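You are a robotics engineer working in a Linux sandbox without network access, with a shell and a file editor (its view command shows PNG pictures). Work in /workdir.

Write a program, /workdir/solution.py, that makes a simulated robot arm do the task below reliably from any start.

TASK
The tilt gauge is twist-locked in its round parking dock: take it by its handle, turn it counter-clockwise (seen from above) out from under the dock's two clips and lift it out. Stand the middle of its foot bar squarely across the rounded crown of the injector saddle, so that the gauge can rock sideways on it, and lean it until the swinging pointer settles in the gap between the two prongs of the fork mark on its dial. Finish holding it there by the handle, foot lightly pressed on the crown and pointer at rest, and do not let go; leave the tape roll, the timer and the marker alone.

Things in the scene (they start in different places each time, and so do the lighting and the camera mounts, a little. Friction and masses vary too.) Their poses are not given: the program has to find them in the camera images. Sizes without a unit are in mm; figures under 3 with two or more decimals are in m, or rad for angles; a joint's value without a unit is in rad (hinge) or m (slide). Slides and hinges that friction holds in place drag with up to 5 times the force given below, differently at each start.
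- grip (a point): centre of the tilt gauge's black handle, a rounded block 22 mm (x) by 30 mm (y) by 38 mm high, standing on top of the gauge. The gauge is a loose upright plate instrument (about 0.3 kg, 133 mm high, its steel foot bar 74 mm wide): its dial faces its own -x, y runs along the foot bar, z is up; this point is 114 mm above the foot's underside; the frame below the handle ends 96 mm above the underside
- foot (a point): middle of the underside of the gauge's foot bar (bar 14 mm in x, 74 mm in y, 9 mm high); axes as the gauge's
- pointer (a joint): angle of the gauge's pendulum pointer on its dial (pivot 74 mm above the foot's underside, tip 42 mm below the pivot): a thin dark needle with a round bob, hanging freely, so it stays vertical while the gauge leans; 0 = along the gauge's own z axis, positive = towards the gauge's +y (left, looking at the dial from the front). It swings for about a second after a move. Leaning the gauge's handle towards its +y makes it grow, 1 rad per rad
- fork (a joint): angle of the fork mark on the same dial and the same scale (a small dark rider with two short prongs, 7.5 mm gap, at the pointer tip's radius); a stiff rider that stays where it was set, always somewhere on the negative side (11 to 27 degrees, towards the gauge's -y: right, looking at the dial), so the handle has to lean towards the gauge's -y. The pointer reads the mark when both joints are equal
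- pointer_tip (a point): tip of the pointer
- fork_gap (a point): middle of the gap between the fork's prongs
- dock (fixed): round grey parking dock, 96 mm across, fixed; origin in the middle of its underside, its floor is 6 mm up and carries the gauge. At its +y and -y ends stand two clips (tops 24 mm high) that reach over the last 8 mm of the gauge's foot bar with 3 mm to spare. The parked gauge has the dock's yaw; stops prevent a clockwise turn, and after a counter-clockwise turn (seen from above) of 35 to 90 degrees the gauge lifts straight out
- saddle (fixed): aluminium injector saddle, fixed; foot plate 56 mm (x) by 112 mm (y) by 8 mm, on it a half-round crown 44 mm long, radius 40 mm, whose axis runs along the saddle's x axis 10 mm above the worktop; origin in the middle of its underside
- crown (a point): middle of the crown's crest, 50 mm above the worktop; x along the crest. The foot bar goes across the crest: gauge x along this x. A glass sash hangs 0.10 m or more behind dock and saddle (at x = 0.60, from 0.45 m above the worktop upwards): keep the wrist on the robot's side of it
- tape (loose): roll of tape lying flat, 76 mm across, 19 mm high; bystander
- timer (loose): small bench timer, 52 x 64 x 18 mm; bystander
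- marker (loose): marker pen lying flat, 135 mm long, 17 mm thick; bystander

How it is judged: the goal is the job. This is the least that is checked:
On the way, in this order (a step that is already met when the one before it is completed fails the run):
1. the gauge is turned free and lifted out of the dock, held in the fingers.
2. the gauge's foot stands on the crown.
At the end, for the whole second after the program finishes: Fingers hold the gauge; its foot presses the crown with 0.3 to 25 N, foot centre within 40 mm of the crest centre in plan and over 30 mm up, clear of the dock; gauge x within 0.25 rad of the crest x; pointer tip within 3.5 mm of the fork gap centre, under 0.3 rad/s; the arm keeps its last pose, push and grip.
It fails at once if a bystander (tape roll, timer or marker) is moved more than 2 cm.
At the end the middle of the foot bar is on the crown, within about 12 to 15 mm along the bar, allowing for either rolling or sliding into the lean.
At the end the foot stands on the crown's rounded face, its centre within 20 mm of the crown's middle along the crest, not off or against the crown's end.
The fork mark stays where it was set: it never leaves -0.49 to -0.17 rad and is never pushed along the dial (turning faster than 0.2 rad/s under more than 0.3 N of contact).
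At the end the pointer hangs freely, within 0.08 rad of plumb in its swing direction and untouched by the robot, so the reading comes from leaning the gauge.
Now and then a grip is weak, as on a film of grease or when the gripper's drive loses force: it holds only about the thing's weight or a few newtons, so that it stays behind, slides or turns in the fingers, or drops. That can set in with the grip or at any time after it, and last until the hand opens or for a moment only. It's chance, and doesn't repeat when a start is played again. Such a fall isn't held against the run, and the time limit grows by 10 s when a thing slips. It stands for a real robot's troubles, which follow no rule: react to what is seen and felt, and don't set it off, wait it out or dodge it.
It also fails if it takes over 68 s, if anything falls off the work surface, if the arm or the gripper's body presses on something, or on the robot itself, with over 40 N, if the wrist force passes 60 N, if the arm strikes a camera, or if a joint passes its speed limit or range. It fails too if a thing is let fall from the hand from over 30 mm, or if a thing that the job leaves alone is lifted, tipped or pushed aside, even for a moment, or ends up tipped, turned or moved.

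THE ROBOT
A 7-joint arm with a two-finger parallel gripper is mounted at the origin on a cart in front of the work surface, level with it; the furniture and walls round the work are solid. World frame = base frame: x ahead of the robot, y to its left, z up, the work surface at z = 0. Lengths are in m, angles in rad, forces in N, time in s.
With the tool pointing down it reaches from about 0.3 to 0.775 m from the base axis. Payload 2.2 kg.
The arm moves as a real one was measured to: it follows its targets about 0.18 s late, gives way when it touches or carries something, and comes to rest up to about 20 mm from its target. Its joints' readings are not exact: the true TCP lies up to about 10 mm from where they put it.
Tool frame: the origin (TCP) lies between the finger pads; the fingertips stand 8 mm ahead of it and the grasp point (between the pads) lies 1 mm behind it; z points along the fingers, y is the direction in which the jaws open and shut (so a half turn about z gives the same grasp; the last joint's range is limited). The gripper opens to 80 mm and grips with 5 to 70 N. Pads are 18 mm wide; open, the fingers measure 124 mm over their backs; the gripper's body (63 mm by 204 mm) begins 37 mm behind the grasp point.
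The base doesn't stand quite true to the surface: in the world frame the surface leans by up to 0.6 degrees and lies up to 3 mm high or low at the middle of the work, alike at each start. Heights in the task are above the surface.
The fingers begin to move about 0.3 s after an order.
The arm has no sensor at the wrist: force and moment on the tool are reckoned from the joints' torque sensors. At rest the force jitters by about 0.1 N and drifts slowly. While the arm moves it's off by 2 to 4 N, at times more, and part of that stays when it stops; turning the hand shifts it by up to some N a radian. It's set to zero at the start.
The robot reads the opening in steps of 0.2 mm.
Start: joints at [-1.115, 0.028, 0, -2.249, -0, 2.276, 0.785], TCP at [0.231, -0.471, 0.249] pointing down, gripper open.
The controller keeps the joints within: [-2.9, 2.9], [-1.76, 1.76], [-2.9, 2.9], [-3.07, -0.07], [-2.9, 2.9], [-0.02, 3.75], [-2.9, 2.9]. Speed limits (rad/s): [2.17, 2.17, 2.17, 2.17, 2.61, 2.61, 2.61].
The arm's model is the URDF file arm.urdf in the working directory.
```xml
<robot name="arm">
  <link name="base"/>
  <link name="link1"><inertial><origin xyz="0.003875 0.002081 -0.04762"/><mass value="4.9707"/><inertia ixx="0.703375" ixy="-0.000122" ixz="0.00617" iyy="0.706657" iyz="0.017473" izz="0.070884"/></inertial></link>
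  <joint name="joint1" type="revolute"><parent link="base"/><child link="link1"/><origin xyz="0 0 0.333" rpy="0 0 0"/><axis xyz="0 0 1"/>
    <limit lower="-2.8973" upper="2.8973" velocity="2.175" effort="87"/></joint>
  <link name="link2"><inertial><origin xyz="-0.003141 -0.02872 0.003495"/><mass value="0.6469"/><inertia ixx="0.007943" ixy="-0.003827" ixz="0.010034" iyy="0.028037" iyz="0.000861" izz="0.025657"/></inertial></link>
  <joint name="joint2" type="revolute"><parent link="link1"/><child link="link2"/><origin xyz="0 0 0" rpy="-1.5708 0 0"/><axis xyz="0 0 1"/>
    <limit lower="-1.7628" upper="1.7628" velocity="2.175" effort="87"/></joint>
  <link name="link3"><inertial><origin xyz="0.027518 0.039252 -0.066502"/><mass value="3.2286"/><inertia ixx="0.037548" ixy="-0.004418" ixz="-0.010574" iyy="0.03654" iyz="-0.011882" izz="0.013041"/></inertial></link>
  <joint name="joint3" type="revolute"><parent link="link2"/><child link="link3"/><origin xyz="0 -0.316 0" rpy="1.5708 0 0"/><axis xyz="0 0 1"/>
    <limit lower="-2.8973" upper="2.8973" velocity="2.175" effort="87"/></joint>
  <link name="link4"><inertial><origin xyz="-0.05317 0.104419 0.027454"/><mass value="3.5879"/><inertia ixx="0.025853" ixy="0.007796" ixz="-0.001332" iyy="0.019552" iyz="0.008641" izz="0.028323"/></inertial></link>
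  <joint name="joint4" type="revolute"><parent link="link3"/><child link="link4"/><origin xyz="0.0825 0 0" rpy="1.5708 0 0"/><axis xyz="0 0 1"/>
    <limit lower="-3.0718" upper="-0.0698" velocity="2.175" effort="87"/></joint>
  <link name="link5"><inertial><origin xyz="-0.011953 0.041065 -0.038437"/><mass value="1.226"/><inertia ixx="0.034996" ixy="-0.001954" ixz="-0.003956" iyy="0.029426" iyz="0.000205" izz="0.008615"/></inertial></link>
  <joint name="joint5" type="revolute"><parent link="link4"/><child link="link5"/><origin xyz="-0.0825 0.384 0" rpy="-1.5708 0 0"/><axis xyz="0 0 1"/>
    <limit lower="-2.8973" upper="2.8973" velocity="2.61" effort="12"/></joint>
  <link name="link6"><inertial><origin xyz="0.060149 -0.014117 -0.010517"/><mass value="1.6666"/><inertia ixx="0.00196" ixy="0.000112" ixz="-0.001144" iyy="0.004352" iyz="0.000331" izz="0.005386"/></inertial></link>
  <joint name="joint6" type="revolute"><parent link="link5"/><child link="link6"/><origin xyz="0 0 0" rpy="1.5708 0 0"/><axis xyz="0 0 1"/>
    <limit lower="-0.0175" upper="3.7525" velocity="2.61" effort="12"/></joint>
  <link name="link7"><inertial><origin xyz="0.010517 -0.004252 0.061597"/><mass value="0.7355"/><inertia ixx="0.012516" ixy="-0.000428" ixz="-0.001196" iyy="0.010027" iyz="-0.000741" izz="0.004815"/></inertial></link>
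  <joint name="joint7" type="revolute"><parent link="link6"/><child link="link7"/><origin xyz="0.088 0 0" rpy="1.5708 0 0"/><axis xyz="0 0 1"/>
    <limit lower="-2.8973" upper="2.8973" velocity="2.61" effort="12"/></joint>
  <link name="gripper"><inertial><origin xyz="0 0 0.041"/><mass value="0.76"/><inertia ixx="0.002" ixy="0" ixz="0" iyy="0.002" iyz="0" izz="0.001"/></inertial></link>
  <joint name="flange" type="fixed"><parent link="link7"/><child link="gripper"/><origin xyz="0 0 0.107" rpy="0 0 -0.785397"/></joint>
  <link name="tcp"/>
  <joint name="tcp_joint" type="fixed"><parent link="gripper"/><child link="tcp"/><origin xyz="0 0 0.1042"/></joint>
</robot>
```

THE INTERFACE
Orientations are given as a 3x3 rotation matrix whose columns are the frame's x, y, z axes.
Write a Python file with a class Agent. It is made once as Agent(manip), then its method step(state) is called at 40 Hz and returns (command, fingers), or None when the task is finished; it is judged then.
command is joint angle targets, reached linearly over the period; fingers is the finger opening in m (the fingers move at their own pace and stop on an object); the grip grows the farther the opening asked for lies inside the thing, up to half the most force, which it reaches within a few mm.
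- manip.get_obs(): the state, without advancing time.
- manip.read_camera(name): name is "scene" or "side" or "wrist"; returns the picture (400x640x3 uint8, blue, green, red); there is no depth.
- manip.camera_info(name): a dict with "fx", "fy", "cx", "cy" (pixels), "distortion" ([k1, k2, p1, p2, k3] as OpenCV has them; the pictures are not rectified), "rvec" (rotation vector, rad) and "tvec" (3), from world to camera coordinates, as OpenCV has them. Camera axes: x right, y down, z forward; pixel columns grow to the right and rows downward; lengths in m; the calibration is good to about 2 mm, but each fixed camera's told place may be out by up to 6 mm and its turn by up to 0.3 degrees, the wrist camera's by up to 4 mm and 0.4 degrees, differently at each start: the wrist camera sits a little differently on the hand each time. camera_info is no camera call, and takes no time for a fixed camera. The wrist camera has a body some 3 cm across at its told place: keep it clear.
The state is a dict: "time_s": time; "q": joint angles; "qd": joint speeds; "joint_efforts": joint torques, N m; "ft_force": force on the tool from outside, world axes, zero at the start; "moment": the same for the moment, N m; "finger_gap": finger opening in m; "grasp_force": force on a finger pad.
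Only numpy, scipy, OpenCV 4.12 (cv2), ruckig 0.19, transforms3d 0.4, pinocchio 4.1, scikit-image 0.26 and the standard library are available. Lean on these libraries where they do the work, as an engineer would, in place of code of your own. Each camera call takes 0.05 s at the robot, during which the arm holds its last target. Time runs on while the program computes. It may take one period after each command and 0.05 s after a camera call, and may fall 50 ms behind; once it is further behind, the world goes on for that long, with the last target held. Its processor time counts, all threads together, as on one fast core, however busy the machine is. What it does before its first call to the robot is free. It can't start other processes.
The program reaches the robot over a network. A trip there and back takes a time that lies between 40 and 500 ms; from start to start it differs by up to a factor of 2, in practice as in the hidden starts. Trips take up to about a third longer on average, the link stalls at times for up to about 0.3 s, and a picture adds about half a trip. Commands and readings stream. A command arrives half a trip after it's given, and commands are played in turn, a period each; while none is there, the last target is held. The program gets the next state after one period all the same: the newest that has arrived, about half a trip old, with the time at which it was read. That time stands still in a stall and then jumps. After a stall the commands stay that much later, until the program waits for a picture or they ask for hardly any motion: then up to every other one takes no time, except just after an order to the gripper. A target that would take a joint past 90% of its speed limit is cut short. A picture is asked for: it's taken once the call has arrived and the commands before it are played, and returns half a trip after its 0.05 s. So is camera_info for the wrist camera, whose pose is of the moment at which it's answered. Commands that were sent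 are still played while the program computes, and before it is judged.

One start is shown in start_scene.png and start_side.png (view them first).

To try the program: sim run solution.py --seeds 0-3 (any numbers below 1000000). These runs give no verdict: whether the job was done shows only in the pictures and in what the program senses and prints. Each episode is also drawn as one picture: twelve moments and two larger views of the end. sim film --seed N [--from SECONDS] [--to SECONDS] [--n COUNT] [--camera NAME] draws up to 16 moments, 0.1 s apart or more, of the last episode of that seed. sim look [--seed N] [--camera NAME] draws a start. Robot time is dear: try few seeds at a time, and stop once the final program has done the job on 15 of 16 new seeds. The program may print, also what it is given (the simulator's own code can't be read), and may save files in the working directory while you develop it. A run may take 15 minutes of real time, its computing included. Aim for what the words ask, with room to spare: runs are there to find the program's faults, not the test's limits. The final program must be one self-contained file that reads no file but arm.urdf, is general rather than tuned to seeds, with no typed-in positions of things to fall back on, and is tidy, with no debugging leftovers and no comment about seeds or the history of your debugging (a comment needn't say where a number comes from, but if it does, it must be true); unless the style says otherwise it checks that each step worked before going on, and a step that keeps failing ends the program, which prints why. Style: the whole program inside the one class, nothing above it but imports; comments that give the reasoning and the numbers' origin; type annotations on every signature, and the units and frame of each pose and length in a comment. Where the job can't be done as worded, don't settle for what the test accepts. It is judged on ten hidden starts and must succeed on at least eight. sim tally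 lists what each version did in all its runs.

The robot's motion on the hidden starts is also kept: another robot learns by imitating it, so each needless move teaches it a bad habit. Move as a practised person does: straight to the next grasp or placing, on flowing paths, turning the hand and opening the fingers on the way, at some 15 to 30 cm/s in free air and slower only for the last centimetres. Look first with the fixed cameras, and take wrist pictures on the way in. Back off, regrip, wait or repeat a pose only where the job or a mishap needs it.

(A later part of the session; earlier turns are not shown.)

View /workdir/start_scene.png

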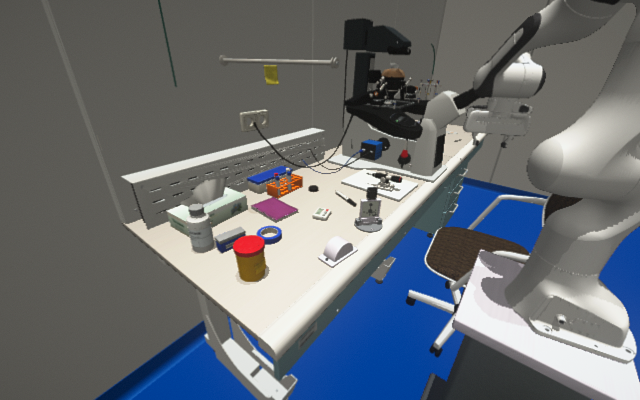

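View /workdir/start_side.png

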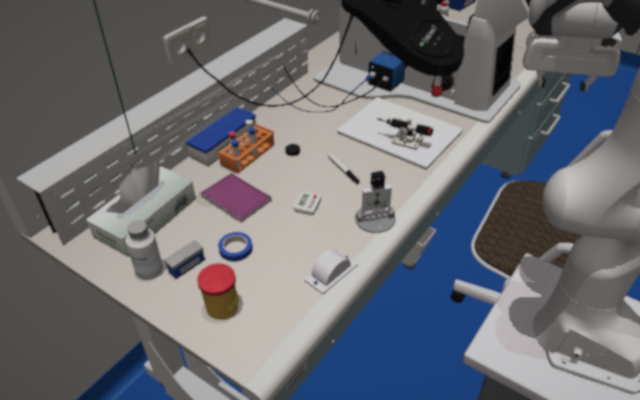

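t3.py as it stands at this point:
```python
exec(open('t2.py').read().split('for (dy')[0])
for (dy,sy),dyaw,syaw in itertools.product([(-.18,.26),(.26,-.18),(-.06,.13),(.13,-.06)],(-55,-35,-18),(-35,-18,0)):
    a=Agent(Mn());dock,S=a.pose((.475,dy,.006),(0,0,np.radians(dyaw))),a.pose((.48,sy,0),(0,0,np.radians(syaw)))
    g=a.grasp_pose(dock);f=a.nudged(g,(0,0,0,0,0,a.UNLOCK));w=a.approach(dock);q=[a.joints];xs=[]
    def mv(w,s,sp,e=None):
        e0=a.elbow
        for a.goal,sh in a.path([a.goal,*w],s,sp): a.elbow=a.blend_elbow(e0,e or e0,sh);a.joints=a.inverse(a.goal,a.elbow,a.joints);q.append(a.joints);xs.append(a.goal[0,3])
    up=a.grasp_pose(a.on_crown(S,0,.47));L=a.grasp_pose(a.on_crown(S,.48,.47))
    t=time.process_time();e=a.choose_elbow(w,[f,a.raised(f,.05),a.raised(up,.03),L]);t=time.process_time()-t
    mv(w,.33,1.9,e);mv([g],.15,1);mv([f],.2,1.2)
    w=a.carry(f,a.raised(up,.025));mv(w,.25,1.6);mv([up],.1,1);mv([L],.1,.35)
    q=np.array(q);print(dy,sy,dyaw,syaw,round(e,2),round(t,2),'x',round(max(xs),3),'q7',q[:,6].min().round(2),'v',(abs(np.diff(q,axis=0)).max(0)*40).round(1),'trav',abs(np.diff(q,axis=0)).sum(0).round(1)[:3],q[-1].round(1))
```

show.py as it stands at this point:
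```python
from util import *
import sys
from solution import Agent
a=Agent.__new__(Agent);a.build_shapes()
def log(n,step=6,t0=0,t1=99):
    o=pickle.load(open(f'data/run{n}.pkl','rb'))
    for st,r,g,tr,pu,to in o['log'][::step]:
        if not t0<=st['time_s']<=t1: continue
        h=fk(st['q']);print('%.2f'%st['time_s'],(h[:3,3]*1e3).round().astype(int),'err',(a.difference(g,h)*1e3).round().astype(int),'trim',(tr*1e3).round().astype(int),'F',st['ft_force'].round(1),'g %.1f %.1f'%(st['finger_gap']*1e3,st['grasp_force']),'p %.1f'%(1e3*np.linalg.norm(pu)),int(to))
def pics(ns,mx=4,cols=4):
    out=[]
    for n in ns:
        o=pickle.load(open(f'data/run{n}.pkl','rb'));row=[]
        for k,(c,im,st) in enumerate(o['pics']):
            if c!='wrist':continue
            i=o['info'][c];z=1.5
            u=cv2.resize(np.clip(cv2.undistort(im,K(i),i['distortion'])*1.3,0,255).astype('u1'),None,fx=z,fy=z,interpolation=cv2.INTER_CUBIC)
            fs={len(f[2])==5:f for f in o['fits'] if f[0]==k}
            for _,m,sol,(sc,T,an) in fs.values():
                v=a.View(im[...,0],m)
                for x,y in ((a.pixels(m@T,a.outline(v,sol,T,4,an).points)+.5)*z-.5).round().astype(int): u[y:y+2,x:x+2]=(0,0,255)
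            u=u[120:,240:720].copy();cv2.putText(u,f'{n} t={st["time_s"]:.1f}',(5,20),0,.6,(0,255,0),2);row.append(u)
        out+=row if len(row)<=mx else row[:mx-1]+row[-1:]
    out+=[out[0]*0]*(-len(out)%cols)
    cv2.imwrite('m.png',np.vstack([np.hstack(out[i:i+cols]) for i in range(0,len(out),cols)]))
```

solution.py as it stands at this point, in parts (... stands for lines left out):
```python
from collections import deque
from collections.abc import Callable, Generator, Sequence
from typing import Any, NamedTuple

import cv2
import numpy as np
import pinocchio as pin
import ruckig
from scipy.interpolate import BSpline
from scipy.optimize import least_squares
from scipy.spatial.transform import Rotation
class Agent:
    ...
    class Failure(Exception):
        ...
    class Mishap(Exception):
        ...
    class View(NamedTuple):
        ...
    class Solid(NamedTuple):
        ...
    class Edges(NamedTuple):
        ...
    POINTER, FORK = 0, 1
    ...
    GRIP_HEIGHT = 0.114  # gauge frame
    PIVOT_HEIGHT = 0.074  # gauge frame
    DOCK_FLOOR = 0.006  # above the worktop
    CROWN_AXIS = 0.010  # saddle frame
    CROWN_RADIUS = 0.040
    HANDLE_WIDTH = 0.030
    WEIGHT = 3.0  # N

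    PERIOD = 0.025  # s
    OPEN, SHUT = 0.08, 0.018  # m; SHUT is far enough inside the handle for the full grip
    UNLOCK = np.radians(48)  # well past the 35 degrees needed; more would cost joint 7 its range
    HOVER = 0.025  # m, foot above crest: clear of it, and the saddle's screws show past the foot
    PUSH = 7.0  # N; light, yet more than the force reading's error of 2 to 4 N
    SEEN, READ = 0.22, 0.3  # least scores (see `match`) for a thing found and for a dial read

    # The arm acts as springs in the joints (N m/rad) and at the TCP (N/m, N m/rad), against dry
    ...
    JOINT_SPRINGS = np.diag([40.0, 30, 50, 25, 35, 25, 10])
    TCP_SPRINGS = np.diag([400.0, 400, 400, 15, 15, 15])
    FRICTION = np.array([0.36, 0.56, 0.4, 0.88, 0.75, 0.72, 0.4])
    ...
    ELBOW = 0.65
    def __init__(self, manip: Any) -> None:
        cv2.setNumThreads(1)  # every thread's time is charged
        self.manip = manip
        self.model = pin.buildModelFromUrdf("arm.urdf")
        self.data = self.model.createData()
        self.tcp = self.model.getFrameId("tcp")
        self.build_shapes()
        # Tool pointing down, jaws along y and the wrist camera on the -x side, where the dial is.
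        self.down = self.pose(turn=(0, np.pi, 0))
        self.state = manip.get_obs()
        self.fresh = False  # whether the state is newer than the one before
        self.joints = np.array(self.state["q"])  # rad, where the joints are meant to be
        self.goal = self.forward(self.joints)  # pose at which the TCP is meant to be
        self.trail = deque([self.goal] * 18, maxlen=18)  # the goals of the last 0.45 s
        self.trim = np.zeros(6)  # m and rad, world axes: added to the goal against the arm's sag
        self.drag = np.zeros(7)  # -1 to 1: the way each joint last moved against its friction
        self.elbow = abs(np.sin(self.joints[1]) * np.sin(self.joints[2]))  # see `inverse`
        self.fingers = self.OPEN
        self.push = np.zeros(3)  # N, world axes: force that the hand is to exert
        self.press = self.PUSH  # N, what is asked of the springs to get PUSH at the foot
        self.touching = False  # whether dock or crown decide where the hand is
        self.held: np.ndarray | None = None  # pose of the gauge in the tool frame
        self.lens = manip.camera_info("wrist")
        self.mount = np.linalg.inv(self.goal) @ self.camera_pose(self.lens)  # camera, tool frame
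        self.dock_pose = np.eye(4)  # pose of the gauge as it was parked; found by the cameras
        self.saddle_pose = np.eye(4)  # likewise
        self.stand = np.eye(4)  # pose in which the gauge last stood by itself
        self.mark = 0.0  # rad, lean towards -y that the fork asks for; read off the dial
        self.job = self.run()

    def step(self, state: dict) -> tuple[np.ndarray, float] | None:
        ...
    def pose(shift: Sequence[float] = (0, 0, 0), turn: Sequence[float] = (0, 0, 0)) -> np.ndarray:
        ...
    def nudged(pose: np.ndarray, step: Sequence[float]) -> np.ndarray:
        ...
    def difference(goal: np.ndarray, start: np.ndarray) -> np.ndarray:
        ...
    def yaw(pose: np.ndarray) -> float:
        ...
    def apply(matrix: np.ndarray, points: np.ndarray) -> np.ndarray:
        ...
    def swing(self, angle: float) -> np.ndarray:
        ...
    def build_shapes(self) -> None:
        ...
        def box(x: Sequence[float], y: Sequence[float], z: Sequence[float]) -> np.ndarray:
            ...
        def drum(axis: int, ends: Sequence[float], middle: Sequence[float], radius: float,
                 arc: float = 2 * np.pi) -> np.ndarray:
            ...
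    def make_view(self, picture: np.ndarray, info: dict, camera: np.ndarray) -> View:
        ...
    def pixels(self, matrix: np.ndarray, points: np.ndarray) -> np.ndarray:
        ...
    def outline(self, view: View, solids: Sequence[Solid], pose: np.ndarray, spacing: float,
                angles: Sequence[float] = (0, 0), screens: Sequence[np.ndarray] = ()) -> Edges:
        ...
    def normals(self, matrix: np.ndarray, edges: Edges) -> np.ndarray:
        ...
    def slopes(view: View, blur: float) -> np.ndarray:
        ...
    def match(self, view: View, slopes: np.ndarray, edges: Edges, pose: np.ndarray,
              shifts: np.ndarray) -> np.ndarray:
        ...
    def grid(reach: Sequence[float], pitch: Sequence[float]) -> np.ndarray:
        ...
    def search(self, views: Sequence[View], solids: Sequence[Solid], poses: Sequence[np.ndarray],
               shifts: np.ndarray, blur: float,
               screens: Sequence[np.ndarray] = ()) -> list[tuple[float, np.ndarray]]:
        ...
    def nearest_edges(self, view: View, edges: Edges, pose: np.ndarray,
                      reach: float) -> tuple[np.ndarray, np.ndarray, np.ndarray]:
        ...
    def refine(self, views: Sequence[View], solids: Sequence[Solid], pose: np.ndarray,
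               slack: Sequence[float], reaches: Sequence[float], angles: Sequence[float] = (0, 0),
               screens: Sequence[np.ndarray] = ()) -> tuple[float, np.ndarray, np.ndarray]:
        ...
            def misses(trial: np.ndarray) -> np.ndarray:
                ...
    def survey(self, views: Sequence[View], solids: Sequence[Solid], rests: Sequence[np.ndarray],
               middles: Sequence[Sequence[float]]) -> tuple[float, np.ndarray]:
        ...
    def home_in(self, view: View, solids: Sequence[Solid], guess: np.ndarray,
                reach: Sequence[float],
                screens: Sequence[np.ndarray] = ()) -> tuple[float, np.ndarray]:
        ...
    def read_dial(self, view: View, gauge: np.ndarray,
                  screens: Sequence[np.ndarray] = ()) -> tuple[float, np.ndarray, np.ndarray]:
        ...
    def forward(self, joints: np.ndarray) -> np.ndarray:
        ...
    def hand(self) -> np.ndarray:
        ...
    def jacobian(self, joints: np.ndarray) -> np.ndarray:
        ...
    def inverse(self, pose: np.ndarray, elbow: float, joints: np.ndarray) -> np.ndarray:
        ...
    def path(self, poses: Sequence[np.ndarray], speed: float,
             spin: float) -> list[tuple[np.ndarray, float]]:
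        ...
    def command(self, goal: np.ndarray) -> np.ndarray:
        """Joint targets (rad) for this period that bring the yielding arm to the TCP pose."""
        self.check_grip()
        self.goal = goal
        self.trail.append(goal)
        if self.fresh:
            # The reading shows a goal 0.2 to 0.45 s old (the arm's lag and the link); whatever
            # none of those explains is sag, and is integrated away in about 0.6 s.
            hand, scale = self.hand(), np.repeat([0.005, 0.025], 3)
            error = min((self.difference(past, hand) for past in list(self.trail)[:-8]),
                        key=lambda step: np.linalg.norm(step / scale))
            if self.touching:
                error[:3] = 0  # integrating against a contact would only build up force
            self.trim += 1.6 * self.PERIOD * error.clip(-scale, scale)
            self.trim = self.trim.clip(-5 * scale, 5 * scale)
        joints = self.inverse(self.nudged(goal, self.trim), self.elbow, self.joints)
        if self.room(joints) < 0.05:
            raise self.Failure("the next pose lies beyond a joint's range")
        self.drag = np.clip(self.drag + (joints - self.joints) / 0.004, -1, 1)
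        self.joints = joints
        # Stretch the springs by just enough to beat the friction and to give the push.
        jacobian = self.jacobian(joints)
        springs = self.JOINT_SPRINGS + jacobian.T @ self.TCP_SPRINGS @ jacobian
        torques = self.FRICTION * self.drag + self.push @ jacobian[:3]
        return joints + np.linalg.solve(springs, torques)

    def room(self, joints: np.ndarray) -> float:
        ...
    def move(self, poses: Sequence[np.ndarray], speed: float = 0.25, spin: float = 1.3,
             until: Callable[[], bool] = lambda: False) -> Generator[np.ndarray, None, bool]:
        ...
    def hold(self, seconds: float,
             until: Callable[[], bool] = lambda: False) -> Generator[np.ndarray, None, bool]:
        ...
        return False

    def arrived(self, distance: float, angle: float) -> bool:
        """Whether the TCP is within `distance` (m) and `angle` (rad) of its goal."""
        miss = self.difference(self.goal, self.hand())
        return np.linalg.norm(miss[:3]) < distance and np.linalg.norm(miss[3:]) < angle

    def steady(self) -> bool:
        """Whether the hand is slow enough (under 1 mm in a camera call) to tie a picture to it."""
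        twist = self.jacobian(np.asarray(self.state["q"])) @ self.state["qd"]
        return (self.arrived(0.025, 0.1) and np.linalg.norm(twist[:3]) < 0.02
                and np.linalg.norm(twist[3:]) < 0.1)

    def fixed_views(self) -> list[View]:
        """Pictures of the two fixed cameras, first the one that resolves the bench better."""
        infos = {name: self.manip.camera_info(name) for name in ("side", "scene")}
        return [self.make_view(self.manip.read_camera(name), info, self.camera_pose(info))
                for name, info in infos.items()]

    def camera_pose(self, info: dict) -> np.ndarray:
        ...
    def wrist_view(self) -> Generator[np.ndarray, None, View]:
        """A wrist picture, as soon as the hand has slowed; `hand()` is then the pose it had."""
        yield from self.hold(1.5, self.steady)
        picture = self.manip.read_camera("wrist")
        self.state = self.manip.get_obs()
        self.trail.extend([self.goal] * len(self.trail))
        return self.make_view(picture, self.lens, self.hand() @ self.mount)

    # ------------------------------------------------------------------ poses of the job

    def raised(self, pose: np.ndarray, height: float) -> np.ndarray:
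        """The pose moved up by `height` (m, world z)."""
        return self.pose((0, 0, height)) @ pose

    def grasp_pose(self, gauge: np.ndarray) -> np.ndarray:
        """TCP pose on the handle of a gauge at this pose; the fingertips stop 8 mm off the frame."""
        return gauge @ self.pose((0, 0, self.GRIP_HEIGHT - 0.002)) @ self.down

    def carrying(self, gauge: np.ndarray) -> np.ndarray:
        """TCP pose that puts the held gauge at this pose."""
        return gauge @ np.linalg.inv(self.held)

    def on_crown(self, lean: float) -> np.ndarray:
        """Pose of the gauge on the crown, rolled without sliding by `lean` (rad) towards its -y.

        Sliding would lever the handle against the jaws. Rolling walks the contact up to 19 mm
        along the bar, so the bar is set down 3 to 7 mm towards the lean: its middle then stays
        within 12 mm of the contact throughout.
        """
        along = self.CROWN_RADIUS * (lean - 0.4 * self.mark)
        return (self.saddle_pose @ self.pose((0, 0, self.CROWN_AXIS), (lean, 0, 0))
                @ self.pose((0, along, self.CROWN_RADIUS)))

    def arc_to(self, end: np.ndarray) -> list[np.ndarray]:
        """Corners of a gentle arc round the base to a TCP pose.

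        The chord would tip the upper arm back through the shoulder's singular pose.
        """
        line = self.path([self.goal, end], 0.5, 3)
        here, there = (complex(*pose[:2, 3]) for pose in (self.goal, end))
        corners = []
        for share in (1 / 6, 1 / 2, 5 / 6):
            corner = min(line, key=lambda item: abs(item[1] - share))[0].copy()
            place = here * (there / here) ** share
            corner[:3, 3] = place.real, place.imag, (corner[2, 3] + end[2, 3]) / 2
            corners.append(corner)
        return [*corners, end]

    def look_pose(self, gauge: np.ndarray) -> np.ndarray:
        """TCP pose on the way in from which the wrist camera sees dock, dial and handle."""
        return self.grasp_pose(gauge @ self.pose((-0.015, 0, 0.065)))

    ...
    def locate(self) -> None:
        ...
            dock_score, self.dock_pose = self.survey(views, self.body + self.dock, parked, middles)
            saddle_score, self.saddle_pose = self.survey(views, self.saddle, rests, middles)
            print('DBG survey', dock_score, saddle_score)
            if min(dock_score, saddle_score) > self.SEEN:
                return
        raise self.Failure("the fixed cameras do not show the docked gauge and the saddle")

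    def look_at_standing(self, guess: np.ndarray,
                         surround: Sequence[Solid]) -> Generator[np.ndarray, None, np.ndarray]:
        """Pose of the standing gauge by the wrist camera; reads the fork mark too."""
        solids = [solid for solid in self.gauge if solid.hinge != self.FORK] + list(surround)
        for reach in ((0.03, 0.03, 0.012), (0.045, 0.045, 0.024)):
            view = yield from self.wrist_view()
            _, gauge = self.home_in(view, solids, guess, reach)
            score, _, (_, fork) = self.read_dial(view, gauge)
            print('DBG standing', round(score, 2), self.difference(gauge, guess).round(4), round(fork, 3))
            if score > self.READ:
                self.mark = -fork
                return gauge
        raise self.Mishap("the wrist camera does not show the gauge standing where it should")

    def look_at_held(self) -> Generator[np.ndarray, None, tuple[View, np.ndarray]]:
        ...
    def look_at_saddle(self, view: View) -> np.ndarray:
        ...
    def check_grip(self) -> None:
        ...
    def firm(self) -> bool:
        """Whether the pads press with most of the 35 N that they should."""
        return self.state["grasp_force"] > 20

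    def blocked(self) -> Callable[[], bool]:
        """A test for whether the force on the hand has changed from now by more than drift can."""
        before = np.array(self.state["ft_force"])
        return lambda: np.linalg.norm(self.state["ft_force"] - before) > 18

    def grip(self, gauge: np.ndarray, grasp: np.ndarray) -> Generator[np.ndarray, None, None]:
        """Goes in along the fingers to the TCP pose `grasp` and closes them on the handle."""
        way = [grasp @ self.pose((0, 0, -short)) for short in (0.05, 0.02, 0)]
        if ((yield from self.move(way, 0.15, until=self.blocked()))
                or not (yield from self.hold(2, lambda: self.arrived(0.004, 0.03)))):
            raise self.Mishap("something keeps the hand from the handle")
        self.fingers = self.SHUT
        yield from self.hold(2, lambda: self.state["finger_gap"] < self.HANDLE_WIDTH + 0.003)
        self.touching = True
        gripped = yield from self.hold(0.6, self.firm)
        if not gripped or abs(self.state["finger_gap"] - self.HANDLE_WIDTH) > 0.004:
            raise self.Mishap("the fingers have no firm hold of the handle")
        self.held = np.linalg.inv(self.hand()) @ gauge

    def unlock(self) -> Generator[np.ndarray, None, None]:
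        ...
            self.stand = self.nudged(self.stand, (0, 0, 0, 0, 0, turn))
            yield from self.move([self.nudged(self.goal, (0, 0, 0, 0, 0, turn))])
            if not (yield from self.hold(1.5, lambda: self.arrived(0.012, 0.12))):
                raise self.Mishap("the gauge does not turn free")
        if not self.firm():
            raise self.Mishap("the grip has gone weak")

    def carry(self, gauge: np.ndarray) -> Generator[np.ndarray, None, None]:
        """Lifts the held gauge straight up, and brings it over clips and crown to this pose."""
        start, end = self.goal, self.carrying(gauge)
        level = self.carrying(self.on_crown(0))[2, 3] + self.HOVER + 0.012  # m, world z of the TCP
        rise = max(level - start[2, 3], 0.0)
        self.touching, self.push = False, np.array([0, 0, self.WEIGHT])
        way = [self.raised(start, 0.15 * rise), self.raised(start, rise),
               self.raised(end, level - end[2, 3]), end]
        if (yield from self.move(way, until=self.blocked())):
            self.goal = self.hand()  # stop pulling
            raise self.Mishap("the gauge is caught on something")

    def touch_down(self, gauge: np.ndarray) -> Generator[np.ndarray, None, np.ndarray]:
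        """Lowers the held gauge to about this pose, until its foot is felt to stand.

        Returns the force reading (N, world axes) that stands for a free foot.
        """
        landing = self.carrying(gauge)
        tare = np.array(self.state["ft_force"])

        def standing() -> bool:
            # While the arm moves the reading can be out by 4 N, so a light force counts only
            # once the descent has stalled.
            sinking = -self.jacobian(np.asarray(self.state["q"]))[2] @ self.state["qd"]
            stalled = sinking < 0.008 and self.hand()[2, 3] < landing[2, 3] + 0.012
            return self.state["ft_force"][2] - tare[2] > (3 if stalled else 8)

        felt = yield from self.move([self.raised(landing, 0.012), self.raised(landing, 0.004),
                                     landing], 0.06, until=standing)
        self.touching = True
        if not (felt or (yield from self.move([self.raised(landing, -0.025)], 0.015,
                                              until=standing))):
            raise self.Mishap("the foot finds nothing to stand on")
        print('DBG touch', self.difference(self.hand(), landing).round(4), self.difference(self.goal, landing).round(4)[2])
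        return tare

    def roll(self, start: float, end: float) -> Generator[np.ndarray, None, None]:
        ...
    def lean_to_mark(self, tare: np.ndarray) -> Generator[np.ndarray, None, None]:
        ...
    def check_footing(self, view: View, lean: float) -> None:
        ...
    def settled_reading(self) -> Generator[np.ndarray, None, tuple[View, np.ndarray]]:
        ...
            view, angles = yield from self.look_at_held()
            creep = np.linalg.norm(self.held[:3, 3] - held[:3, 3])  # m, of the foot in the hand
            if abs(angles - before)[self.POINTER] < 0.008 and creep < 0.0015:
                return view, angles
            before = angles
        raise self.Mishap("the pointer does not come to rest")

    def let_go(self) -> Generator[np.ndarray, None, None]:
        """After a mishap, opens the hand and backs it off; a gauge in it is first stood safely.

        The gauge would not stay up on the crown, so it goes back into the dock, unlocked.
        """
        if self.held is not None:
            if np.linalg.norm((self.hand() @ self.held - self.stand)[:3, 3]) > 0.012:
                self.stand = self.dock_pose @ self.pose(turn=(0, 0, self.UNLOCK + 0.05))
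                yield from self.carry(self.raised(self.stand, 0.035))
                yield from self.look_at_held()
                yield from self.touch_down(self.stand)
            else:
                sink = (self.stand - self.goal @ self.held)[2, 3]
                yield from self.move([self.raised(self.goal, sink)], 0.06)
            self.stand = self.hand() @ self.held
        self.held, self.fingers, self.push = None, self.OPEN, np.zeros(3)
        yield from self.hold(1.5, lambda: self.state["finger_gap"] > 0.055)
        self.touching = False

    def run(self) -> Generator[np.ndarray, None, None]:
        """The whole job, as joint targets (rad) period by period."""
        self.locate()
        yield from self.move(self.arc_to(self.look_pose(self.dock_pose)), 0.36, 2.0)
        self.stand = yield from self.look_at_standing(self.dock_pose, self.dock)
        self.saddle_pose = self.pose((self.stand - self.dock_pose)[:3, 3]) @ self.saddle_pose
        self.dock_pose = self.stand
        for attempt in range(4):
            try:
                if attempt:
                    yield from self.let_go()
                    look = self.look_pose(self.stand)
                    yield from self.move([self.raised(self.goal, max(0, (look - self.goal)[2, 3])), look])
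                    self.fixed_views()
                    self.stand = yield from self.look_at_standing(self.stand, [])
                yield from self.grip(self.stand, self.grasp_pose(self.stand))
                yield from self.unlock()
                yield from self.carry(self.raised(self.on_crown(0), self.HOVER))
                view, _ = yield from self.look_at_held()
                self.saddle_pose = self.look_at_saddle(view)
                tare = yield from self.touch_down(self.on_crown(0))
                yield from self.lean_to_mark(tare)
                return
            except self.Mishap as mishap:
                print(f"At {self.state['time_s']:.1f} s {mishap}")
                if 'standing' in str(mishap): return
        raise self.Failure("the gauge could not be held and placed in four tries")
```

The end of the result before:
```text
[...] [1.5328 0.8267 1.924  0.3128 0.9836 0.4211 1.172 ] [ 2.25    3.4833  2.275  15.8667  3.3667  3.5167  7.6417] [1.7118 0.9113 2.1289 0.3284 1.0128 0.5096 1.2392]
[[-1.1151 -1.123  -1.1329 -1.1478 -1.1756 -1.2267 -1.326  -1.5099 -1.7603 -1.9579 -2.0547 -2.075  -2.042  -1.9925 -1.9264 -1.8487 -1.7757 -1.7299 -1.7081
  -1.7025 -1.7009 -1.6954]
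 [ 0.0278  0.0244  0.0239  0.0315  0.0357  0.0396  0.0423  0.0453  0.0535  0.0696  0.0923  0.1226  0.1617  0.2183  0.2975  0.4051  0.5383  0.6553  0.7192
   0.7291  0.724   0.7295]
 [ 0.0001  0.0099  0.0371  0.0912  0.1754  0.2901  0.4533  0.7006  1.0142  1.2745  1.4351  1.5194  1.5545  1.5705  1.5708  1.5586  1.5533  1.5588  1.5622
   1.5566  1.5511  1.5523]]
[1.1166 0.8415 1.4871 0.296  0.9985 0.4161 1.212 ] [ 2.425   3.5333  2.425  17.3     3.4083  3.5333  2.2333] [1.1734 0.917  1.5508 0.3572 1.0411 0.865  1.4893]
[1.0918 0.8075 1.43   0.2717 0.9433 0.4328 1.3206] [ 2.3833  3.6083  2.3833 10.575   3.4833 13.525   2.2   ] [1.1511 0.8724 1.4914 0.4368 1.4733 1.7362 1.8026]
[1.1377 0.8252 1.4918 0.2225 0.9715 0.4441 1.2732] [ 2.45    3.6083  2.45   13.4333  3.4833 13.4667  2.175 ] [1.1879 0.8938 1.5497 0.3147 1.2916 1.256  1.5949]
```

```bash
cd /workdir; cat > ed.py <<'E'
class Ed:
    def __init__(s,f): s.f=f; s.s=open(f).read()
    def rep(s,a,b):
        assert a in s.s,a
        s.s=s.s.replace(a,b); open(s.f,'w').write(s.s)
    def sec(s,a,b,new):
        i=s.s.index(a);j=s.s.index(b,i) if b else len(s.s)
        s.s=s.s[:i]+new+s.s[j:]; open(s.f,'w').write(s.s)
E
python - <<'E'
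from ed import Ed
h=Ed('head.py')
h.rep("deque([self.goal] * 18, maxlen=18)  # the goals of the last 0.45 s","deque([self.goal] * 48, maxlen=48)  # the goals of the last 1.2 s")
h.rep("        self.trail =","        self.home = self.goal[:3, 3].copy()  # m, world: there the hand hides nothing on the bench\n        self.trail =")
m=Ed('motion.py')
m.sec("            # The reading shows","            if self.touching","""            # The reading shows a goal 0.2 to 0.45 s old (the arm's lag and the link), or a yet older
            # one if a stall has delayed a move. What none of them explains is sag, and is
            # integrated away in about 0.6 s.
            recent = list(self.trail)[-18 if self.slower_than(0.04) else 0:-8]
            hand, scale = self.hand(), np.repeat([0.005, 0.025], 3)  # m, rad
            error = min((self.difference(past, hand) for past in recent),
                        key=lambda step: np.linalg.norm(step / scale))
""")
m.sec("    def steady(","    def fixed_views",'''    def velocity(self) -> np.ndarray:
        """Velocity of the TCP as last read (m/s, rad/s, world axes)."""
        return self.jacobian(np.asarray(self.state["q"])) @ self.state["qd"]

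    def slower_than(self, speed: float) -> bool:
        """Whether the TCP, and the turning of a point 0.2 m from it, are under `speed` (m/s)."""
        twist = self.velocity()
        return max(np.linalg.norm(twist[:3]), 0.2 * np.linalg.norm(twist[3:])) < speed

''')
m.rep("        yield from self.hold(1.5, self.steady)\n","""        # At 0.02 m/s the hand moves 1 mm between the picture and the joint reading.
        yield from self.hold(1.5, lambda: self.arrived(0.025, 0.1) and self.slower_than(0.02))
""")
j=Ed('job.py')
j.rep("place = here * (there / here) ** share\n","place = here * (there / here) ** share  # m, world x + iy\n            place *= abs(there / here) ** (share ** 2 - share)  # changes the radius late\n")
j.sec("    def grasp_pose","    def carrying",'''    def grasp_pose(self, gauge: np.ndarray) -> np.ndarray:
        """TCP pose on the handle of a gauge that stands, or lies on its back, at this pose."""
        if self.upright(gauge):
            return gauge @ self.pose((0, 0, self.GRIP_HEIGHT - 0.002)) @ self.down
        # Half way between pointing down now and pointing down once the gauge stands, and 5 mm
        # above the handle's middle, so that the fingertips clear the bench.
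        return gauge @ self.pose((-0.005, 0, self.GRIP_HEIGHT), (0, -0.87, 0)) @ self.down

    @staticmethod
    def upright(gauge: np.ndarray) -> bool:
        """Whether a gauge at this pose stands rather than lies."""
        return gauge[2, 2] > 0.7

''')
j.rep('''        return self.grasp_pose(gauge @ self.pose((-0.015, 0, 0.065)))
''','''        shift = (-0.015, 0, 0.065) if self.upright(gauge) else (-0.075, 0, 0.025)  # m, gauge frame
        return self.grasp_pose(gauge @ self.pose(shift))
''')
j.rep('look_at_standing','look_at_resting');j.rep('''def look_at_resting(self, guess: np.ndarray,
                         surround''','''def look_at_resting(self, guess: np.ndarray,
                        surround''')
j.rep("Pose of the standing gauge by the wrist camera; reads the fork mark too.","Pose of the resting gauge, and solids round it, by the wrist camera; reads the mark too.")
j.rep("gauge standing where it should","gauge where it should be")
j.rep('"grasp_force"] > 20','"grasp_force"] > 25')
j.sec("    def grip(self","    def carry(",'''    def reach_handle(self) -> Generator[np.ndarray, None, None]:
        """Brings the open fingers round the handle, the last 35 mm straight along them."""
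        grasp = self.grasp_pose(self.rest)
        way = [grasp @ self.pose((0, 0, -short)) for short in (0.05, 0.02, 0)]
        if ((yield from self.move(way, 0.15, until=self.blocked()))
                or not (yield from self.hold(2, lambda: self.arrived(0.004, 0.03)))):
            raise self.Mishap("something keeps the hand from the handle")

    def close_fingers(self) -> Generator[np.ndarray, None, None]:
        """Grips, and checks by the opening that it is the handle that is between the pads."""
        self.fingers = self.SHUT
        yield from self.hold(2, lambda: self.state["finger_gap"] < self.HANDLE_WIDTH + 0.003)
        self.touching = True
        yield from self.hold(0.5, self.firm)
        if abs(self.state["finger_gap"] - self.HANDLE_WIDTH) > 0.004:
            raise self.Mishap("the fingers have missed the handle")
        self.held = np.linalg.inv(self.hand()) @ self.rest

    def open_fingers(self) -> Generator[np.ndarray, None, None]:
        """Opens the hand, and waits until the pads are clear of the handle."""
        self.held, self.fingers, self.push = None, self.OPEN, np.zeros(3)
        yield from self.hold(1.5, lambda: self.state["finger_gap"] > self.HANDLE_WIDTH + 0.01)
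        self.touching = False

    def in_dock(self, gauge: np.ndarray, margin: float) -> bool:
        """Whether a gauge at this pose is within `margin` (m) of the dock's middle, in plan."""
        return np.linalg.norm((gauge - self.dock_pose)[:2, 3]) < margin

    def take(self) -> Generator[np.ndarray, None, None]:
        """Grips the resting gauge firmly and, if it is under the clips, turns it free."""
        yield from self.reach_handle()
        yield from self.close_fingers()
        turn = self.UNLOCK - self.yaw(np.linalg.inv(self.dock_pose) @ self.rest)
        if self.upright(self.rest) and self.in_dock(self.rest, 0.015) and turn > 0.05:
            yield from self.move([self.nudged(self.goal, (0, 0, 0, 0, 0, turn))])
            if not (yield from self.hold(1.5, lambda: self.arrived(0.012, 0.12))):
                self.rest = self.hand() @ self.held
                raise self.Mishap("the gauge does not turn free")
            self.rest = self.nudged(self.rest, (0, 0, 0, 0, 0, turn))
        # While the gauge still rests, a grip that is felt to be weak can be renewed on the spot.
        if not self.firm():
            print(f"At {self.state['time_s']:.1f} s the grip is weak: gripping again")
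            yield from self.open_fingers()
            yield from self.close_fingers()
            if not self.firm():
                raise self.Mishap("the grip stays weak")

''')
j.rep('''    def carry(self, gauge: np.ndarray) -> Generator[np.ndarray, None, None]:
        """Lifts the held gauge straight up, and brings it over clips and crown to this pose."""
''','''    def carry(self, gauge: np.ndarray) -> Generator[np.ndarray, None, None]:
        """Lifts the held gauge straight up, and brings it over clips and crown to this pose.

        If the grip weakens while the gauge is leaving the dock, the dock is the nearest support.
        Later the crown is, and a foot that stands on it takes the weight off the fingers.
        """
''')
j.sec("        if (yield from self.move(way, until=self.blocked())):","    def touch_down",'''        blocked = self.blocked()

        def weak_over_dock() -> bool:
            return not (self.firm() or self.in_dock(gauge, 0.04)) and self.in_dock(self.goal, 0.04)

        if (yield from self.move(way, until=lambda: blocked() or weak_over_dock())):
            if not blocked():
                raise self.Mishap("the grip has gone weak")
            yield from self.move([self.hand()])  # takes the strain off
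            raise self.Mishap("the gauge is caught on something")

''')
j.sec("    def let_go",None,'''    # ------------------------------------------------------------------ mishaps, and the whole

    def put_down(self) -> Generator[np.ndarray, None, None]:
        """Stands the held gauge where it can be let go: it would not stay up on the crown."""
        yield from self.hold(1, lambda: self.arrived(0.01, 0.1))
        if np.linalg.norm((self.hand() @ self.held - self.rest)[:3, 3]) < 0.004:
            return
        if not self.in_dock(self.hand() @ self.held, 0.008):
            self.rest = self.dock_pose @ self.pose(turn=(0, 0, self.UNLOCK + 0.05))
            yield from self.carry(self.raised(self.rest, 0.05))
            with suppress(self.Mishap):  # without a look, the last known hold has to do
                yield from self.look_at_held()
        if self.held is not None:
            yield from self.touch_down(self.rest)

    def find_fallen(self) -> np.ndarray:
        """Pose of a gauge that has dropped onto the bench, by the fixed cameras."""
        views = self.fixed_views()
        middles = [(x, y) for x in (0.45, 0.63) for y in (-0.3, -0.1, 0.1, 0.3)]  # m, world
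        standing = [self.pose(turn=(0, 0, yaw)) for yaw in np.radians(np.arange(-105, 75, 15))]
        # On its back it rests on foot bar and handle, 7 and 11 mm from its middle plane.
        on_back = self.pose((0, 0, 0.007), (0, np.pi / 2 - 0.04, 0))
        fits = [self.survey(views, self.body, rests, middles)
                for rests in (standing, [rest @ on_back for rest in standing])]
        score, gauge = max(fits, key=lambda fit: fit[0])
        print('DBG fallen', [(round(f[0], 2), f[1][:3, 3].round(3), round(self.yaw(f[1]), 2)) for f in fits])
        if score < self.READ:
            raise self.Failure("the gauge has dropped, and is not seen standing or on its back")
        return gauge

    def recover(self) -> Generator[np.ndarray, None, None]:
        """After a mishap, frees the hand and brings it over the gauge, wherever that now rests."""
        if self.held is not None:
            yield from self.put_down()
        nearby = np.linalg.norm((self.hand() - self.grasp_pose(self.rest))[:2, 3]) < 0.1
        yield from self.open_fingers()
        level = self.look_pose(self.dock_pose)[2, 3]  # m, world z: clear of a standing gauge
        above = self.raised(self.goal, max(level - self.goal[2, 3], 0))
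        if nearby:
            yield from self.move([above, self.look_pose(self.rest)])
            with suppress(self.Mishap):
                self.rest = yield from self.look_at_resting(self.rest, [])
                return
        aside = self.pose(self.home, (0, 0, -np.pi / 2)) @ self.down
        yield from self.move([self.raised(above, 0.05), aside])
        yield from self.hold(1, lambda: self.arrived(0.03, 0.2))
        self.rest = self.find_fallen()
        look = self.look_pose(self.rest)
        yield from self.move([self.raised(look, max(level - 0.04 - look[2, 3], 0.01)), look])
        self.rest = yield from self.look_at_resting(self.rest, [])

    def approach(self) -> Generator[np.ndarray, None, None]:
        """Finds dock and saddle, and brings the hand over the gauge for a closer look."""
        self.locate()
        self.rest = self.dock_pose
        # The hand's turn counts towards the pace too, which leaves about 0.25 m/s for the TCP.
        yield from self.move(self.arc_to(self.look_pose(self.rest)), 0.36, 2.0)
        self.rest = yield from self.look_at_resting(self.rest, self.dock)
        # The fixed cameras' error at the dock is mostly their error at the saddle as well.
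        self.saddle_pose = self.pose((self.rest - self.dock_pose)[:3, 3]) @ self.saddle_pose
        self.dock_pose = self.rest

    def run(self) -> Generator[np.ndarray, None, None]:
        """The whole job, as joint targets (rad) period by period."""
        for attempt in range(4):
            try:
                yield from self.recover() if attempt else self.approach()
                yield from self.take()
                yield from self.carry(self.raised(self.on_crown(0), self.HOVER))
                view, _ = yield from self.look_at_held()
                self.saddle_pose = self.look_at_saddle(view)
                tare = yield from self.touch_down(self.on_crown(0))
                yield from self.lean_to_mark(tare)
                return
            except self.Mishap as mishap:
                print(f"At {self.state['time_s']:.1f} s {mishap}")
        raise self.Failure("four tries have ended in the mishaps above")
''')
j.rep('''[self.raised(landing, 0.012), self.raised(landing, 0.004),
                                     landing], 0.06, until=standing)''','''[self.raised(landing, share * height)
                                     for share in (0.5, 0.15, 0)], 0.06, until=standing)''')
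j.rep('''        felt = yield''','''        height = (self.goal - landing)[2, 3]  # m; sideways errors are made up in the upper half
        felt = yield''')
h.rep("self.stand = np.eye(4)  # pose in which the gauge last stood by itself","self.rest = np.eye(4)  # pose in which the gauge last rested by itself")
h.rep("from typing","from contextlib import suppress\nfrom typing")
h.rep("OPEN, SHUT = 0.08, 0.018  # m; SHUT is far enough inside the handle for the full grip","OPEN = 0.06  # m; 15 mm to spare on each side of the handle, and quick to close\n    SHUT = 0.018  # m; far enough inside the handle for the full grip")
E
cat head.py vision.py motion.py job.py > solution.py
cat > t3.py <<'E'
exec(open('t2.py').read().split('for (dy')[0])
def mv(w,s=.25,sp=1.3):
    e0=a.elbow
    for a.goal,sh in a.path([a.goal,*w],s,sp): a.elbow=(e0+.008)**(1-sh)*(a.ELBOW+.008)**sh-.008;a.joints=a.inverse(a.goal,a.elbow,a.joints);q.append(a.joints);xs.append(a.goal[0,3])
for dx,dy,dyaw in itertools.product((.47,.5),(-.18,-.1,-.05,.1,.26),(-55,-18)):
    a=Agent(Mn());dock=a.pose((dx,dy,.006),(0,0,np.radians(dyaw)));q=[a.joints];xs=[]
    mv(a.arc_to(a.look_pose(dock)),.36,2)
    q=np.array(q);print(dx,dy,dyaw,len(q)/40,'x',round(max(xs),3),'v',(abs(np.diff(q,axis=0)).max(0)*40).round(1),q[:,0].min().round(2))
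for y,yaw,sy,syaw in itertools.product((-.05,.15),(-40,0,30),(-.15,.22),(-30,-5)):
    a=Agent(Mn());q=[];xs=[];mv(a.arc_to(a.look_pose(a.pose((.48,0,0),(0,0,-.5)))),.36,2);q=[]
    mv([a.pose(a.home,(0,0,-np.pi/2))@a.down]);r0=min(a.room(x) for x in q)
    G=a.pose((.48,y,0),(0,0,np.radians(yaw)))@a.pose((0,0,.007),(0,np.pi/2-.04,0));L=a.look_pose(G);mv([a.raised(L,.05),L]);ql=a.joints;mv([a.grasp_pose(G)]);r1=min(a.room(x) for x in q)
    a.held=np.linalg.inv(a.goal)@G;a.saddle_pose=a.pose((.48,sy,0),(0,0,np.radians(syaw)));a.mark=.4
    e=a.carrying(a.raised(a.on_crown(0),.025));mv([a.raised(a.goal,.03),a.raised(a.goal,.18),a.raised(e,.012),e]);r2=min(a.room(x) for x in q);mv([a.carrying(a.on_crown(.4))],.1,.3)
    dm=9
    for x in q:
        a.forward(x);P=[a.data.oMi[k].translation for k in (4,5,7)]
        for p in [P[0]+(P[1]-P[0])*u for u in np.linspace(0,1,9)]+[P[2]]: dm=min(dm,np.hypot(p[0]-.6,max(.45-p[2],0)))
    print(y,yaw,sy,syaw,np.round([r0,r1,r2,a.room(a.joints)],2),'sash',round(dm,3),(abs(np.diff(q,axis=0)).max()*40).round(1),a.joints.round(1))
E
OMP_NUM_THREADS=1 python t3.py
cat > t4.py <<'E'
from show import *
for n in ('6f','7f','8f'):
    o=pickle.load(open(f'data/run{n}.pkl','rb'))
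    a.fixed_views=lambda:[a.make_view([p[1] for p in o['pics'] if p[0]==c][-1],o['info'][c],camT(o['info'][c])) for c in('side','scene')]
    try:a.find_fallen()
    except Exception as e:print(e)
E
python t4.py
```

```text
0.47 -0.18 -55 2.725 x 0.461 v [0.9 0.9 1.3 0.1 1.1 0.5 1.2] -1.86
0.47 -0.18 -18 2.975 x 0.456 v [0.9 0.9 1.2 0.1 1.  0.5 1.4] -1.89
0.47 -0.1 -55 2.85 x 0.461 v [1.1 0.9 1.5 0.1 1.1 0.5 1.1] -1.87
0.47 -0.1 -18 3.1 x 0.456 v [1.  0.8 1.4 0.1 1.  0.5 1.2] -1.91
0.47 -0.05 -55 2.925 x 0.462 v [1.1 0.9 1.5 0.1 1.1 0.5 1. ] -1.86
0.47 -0.05 -18 3.175 x 0.456 v [1.  0.8 1.4 0.1 1.  0.5 1.2] -1.91
0.47 0.1 -55 3.25 x 0.48 v [0.7 0.8 1.2 0.1 1.  0.5 0.7] -1.62
0.47 0.1 -18 3.45 x 0.476 v [0.7 0.8 1.2 0.1 0.9 0.5 0.9] -1.69
0.47 0.26 -55 3.625 x 0.51 v [0.4 0.7 0.6 0.2 0.8 0.4 0.6] -1.12
0.47 0.26 -18 3.8 x 0.506 v [0.4 0.7 0.6 0.2 0.8 0.4 0.7] -1.13
0.5 -0.18 -55 2.75 x 0.491 v [0.7 0.9 1.1 0.1 1.1 0.5 1.2] -1.7
0.5 -0.18 -18 3.0 x 0.486 v [0.6 0.8 1.  0.1 1.  0.5 1.4] -1.73
0.5 -0.1 -55 2.875 x 0.491 v [0.7 0.9 1.2 0.1 1.1 0.5 1.1] -1.68
0.5 -0.1 -18 3.1 x 0.486 v [0.7 0.8 1.1 0.1 1.  0.5 1.2] -1.71
0.5 -0.05 -55 2.95 x 0.491 v [0.7 0.9 1.2 0.1 1.  0.5 1. ] -1.65
0.5 -0.05 -18 3.2 x 0.486 v [0.7 0.8 1.1 0.1 1.  0.5 1.1] -1.69
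0.5 0.1 -55 3.25 x 0.5 v [0.4 0.8 0.9 0.1 0.9 0.5 0.7] -1.4
0.5 0.1 -18 3.45 x 0.495 v [0.4 0.8 0.9 0.1 0.9 0.4 0.9] -1.46
0.5 0.26 -55 3.625 x 0.525 v [0.3 0.7 0.5 0.3 0.8 0.4 0.6] -1.12
0.5 0.26 -18 3.8 x 0.52 v [0.3 0.7 0.5 0.2 0.8 0.4 0.8] -1.12
-0.05 -40 -0.15 -30 [ 0.28  0.28  0.28 -0.01] sash 0.056 2.2 [-2.   0.7  1.3 -2.5 -2.9  2.8  0.2]
-0.05 -40 -0.15 -5 [ 0.28  0.28  0.28 -1.22] sash 0.054 2.6 [-1.8  0.7  1.4 -2.4 -4.1  3.1  1.3]
-0.05 -40 0.22 -30 [0.28 0.28 0.28 0.41] sash 0.055 1.1 [-1.1  0.7  1.5 -2.7 -2.2  2.   0.4]
-0.05 -40 0.22 -5 [0.28 0.28 0.28 0.29] sash 0.054 1.2 [-1.2  0.7  1.4 -2.6 -2.6  2.5  0.2]
-0.05 0 -0.15 -30 [ 0.28  0.28  0.28 -0.01] sash 0.044 2.2 [-2.   0.7  1.3 -2.5 -2.9  2.8  0.2]
-0.05 0 -0.15 -5 [ 0.28  0.28  0.28 -1.22] sash 0.043 2.9 [-1.8  0.7  1.4 -2.4 -4.1  3.1  1.3]
-0.05 0 0.22 -30 [0.28 0.28 0.28 0.41] sash 0.045 1.6 [-1.1  0.7  1.5 -2.7 -2.2  2.   0.4]
-0.05 0 0.22 -5 [0.28 0.28 0.28 0.29] sash 0.043 1.6 [-1.2  0.7  1.4 -2.6 -2.6  2.5  0.2]
-0.05 30 -0.15 -30 [ 0.28  0.28  0.28 -0.01] sash 0.046 2.2 [-2.   0.7  1.3 -2.5 -2.9  2.8  0.2]
-0.05 30 -0.15 -5 [ 0.28  0.28  0.28 -1.22] sash 0.047 3.0 [-1.8  0.7  1.4 -2.4 -4.1  3.1  1.3]
-0.05 30 0.22 -30 [0.28 0.28 0.28 0.41] sash 0.045 2.0 [-1.1  0.7  1.5 -2.7 -2.2  2.   0.4]
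-0.05 30 0.22 -5 [0.28 0.28 0.28 0.29] sash 0.046 2.1 [-1.2  0.7  1.4 -2.6 -2.6  2.5  0.2]
0.15 -40 -0.15 -30 [ 0.28  0.28  0.28 -0.01] sash 0.055 1.8 [-2.   0.7  1.3 -2.5 -2.9  2.8  0.2]
0.15 -40 -0.15 -5 [ 0.28  0.28  0.28 -1.22] sash 0.054 2.4 [-1.8  0.7  1.4 -2.4 -4.1  3.1  1.3]
0.15 -40 0.22 -30 [0.28 0.28 0.28 0.41] sash 0.056 1.4 [-1.1  0.7  1.5 -2.7 -2.2  2.   0.4]
0.15 -40 0.22 -5 [0.28 0.28 0.28 0.29] sash 0.054 1.6 [-1.2  0.7  1.4 -2.6 -2.6  2.5  0.2]
0.15 0 -0.15 -30 [ 0.28  0.28  0.28 -0.01] sash 0.046 1.6 [-2.   0.7  1.3 -2.5 -2.9  2.8  0.2]
0.15 0 -0.15 -5 [ 0.28  0.28  0.28 -1.22] sash 0.044 2.4 [-1.8  0.7  1.4 -2.4 -4.1  3.1  1.3]
0.15 0 0.22 -30 [0.28 0.28 0.28 0.41] sash 0.047 1.7 [-1.1  0.7  1.5 -2.7 -2.2  2.   0.4]
0.15 0 0.22 -5 [0.28 0.28 0.28 0.29] sash 0.045 1.9 [-1.2  0.7  1.4 -2.6 -2.6  2.5  0.2]
0.15 30 -0.15 -30 [ 0.28  0.28  0.28 -0.01] sash 0.044 1.5 [-2.   0.7  1.3 -2.5 -2.9  2.8  0.2]
0.15 30 -0.15 -5 [ 0.28  0.28  0.28 -1.22] sash 0.044 2.4 [-1.8  0.7  1.4 -2.4 -4.1  3.1  1.3]
0.15 30 0.22 -30 [0.28 0.28 0.28 0.41] sash 0.044 2.0 [-1.1  0.7  1.5 -2.7 -2.2  2.   0.4]
0.15 30 0.22 -5 [0.28 0.28 0.28 0.29] sash 0.044 2.1 [-1.2  0.7  1.4 -2.6 -2.6  2.5  0.2]
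DBG fallen [(0.14, array([0.4  , 0.222, 0.   ]), -0.04), (0.39, array([0.547, 0.04 , 0.007]), -1.35)]
DBG fallen [(0.51, array([ 0.469,  0.147, -0.   ]), -0.1), (0.28, array([ 0.456, -0.34 ,  0.007]), -0.03)]
DBG fallen [(0.18, array([0.4  , 0.296, 0.   ]), 0.17), (0.17, array([0.715, 0.089, 0.007]), 0.03)]
the gauge has dropped, and is not seen standing or on its back
```

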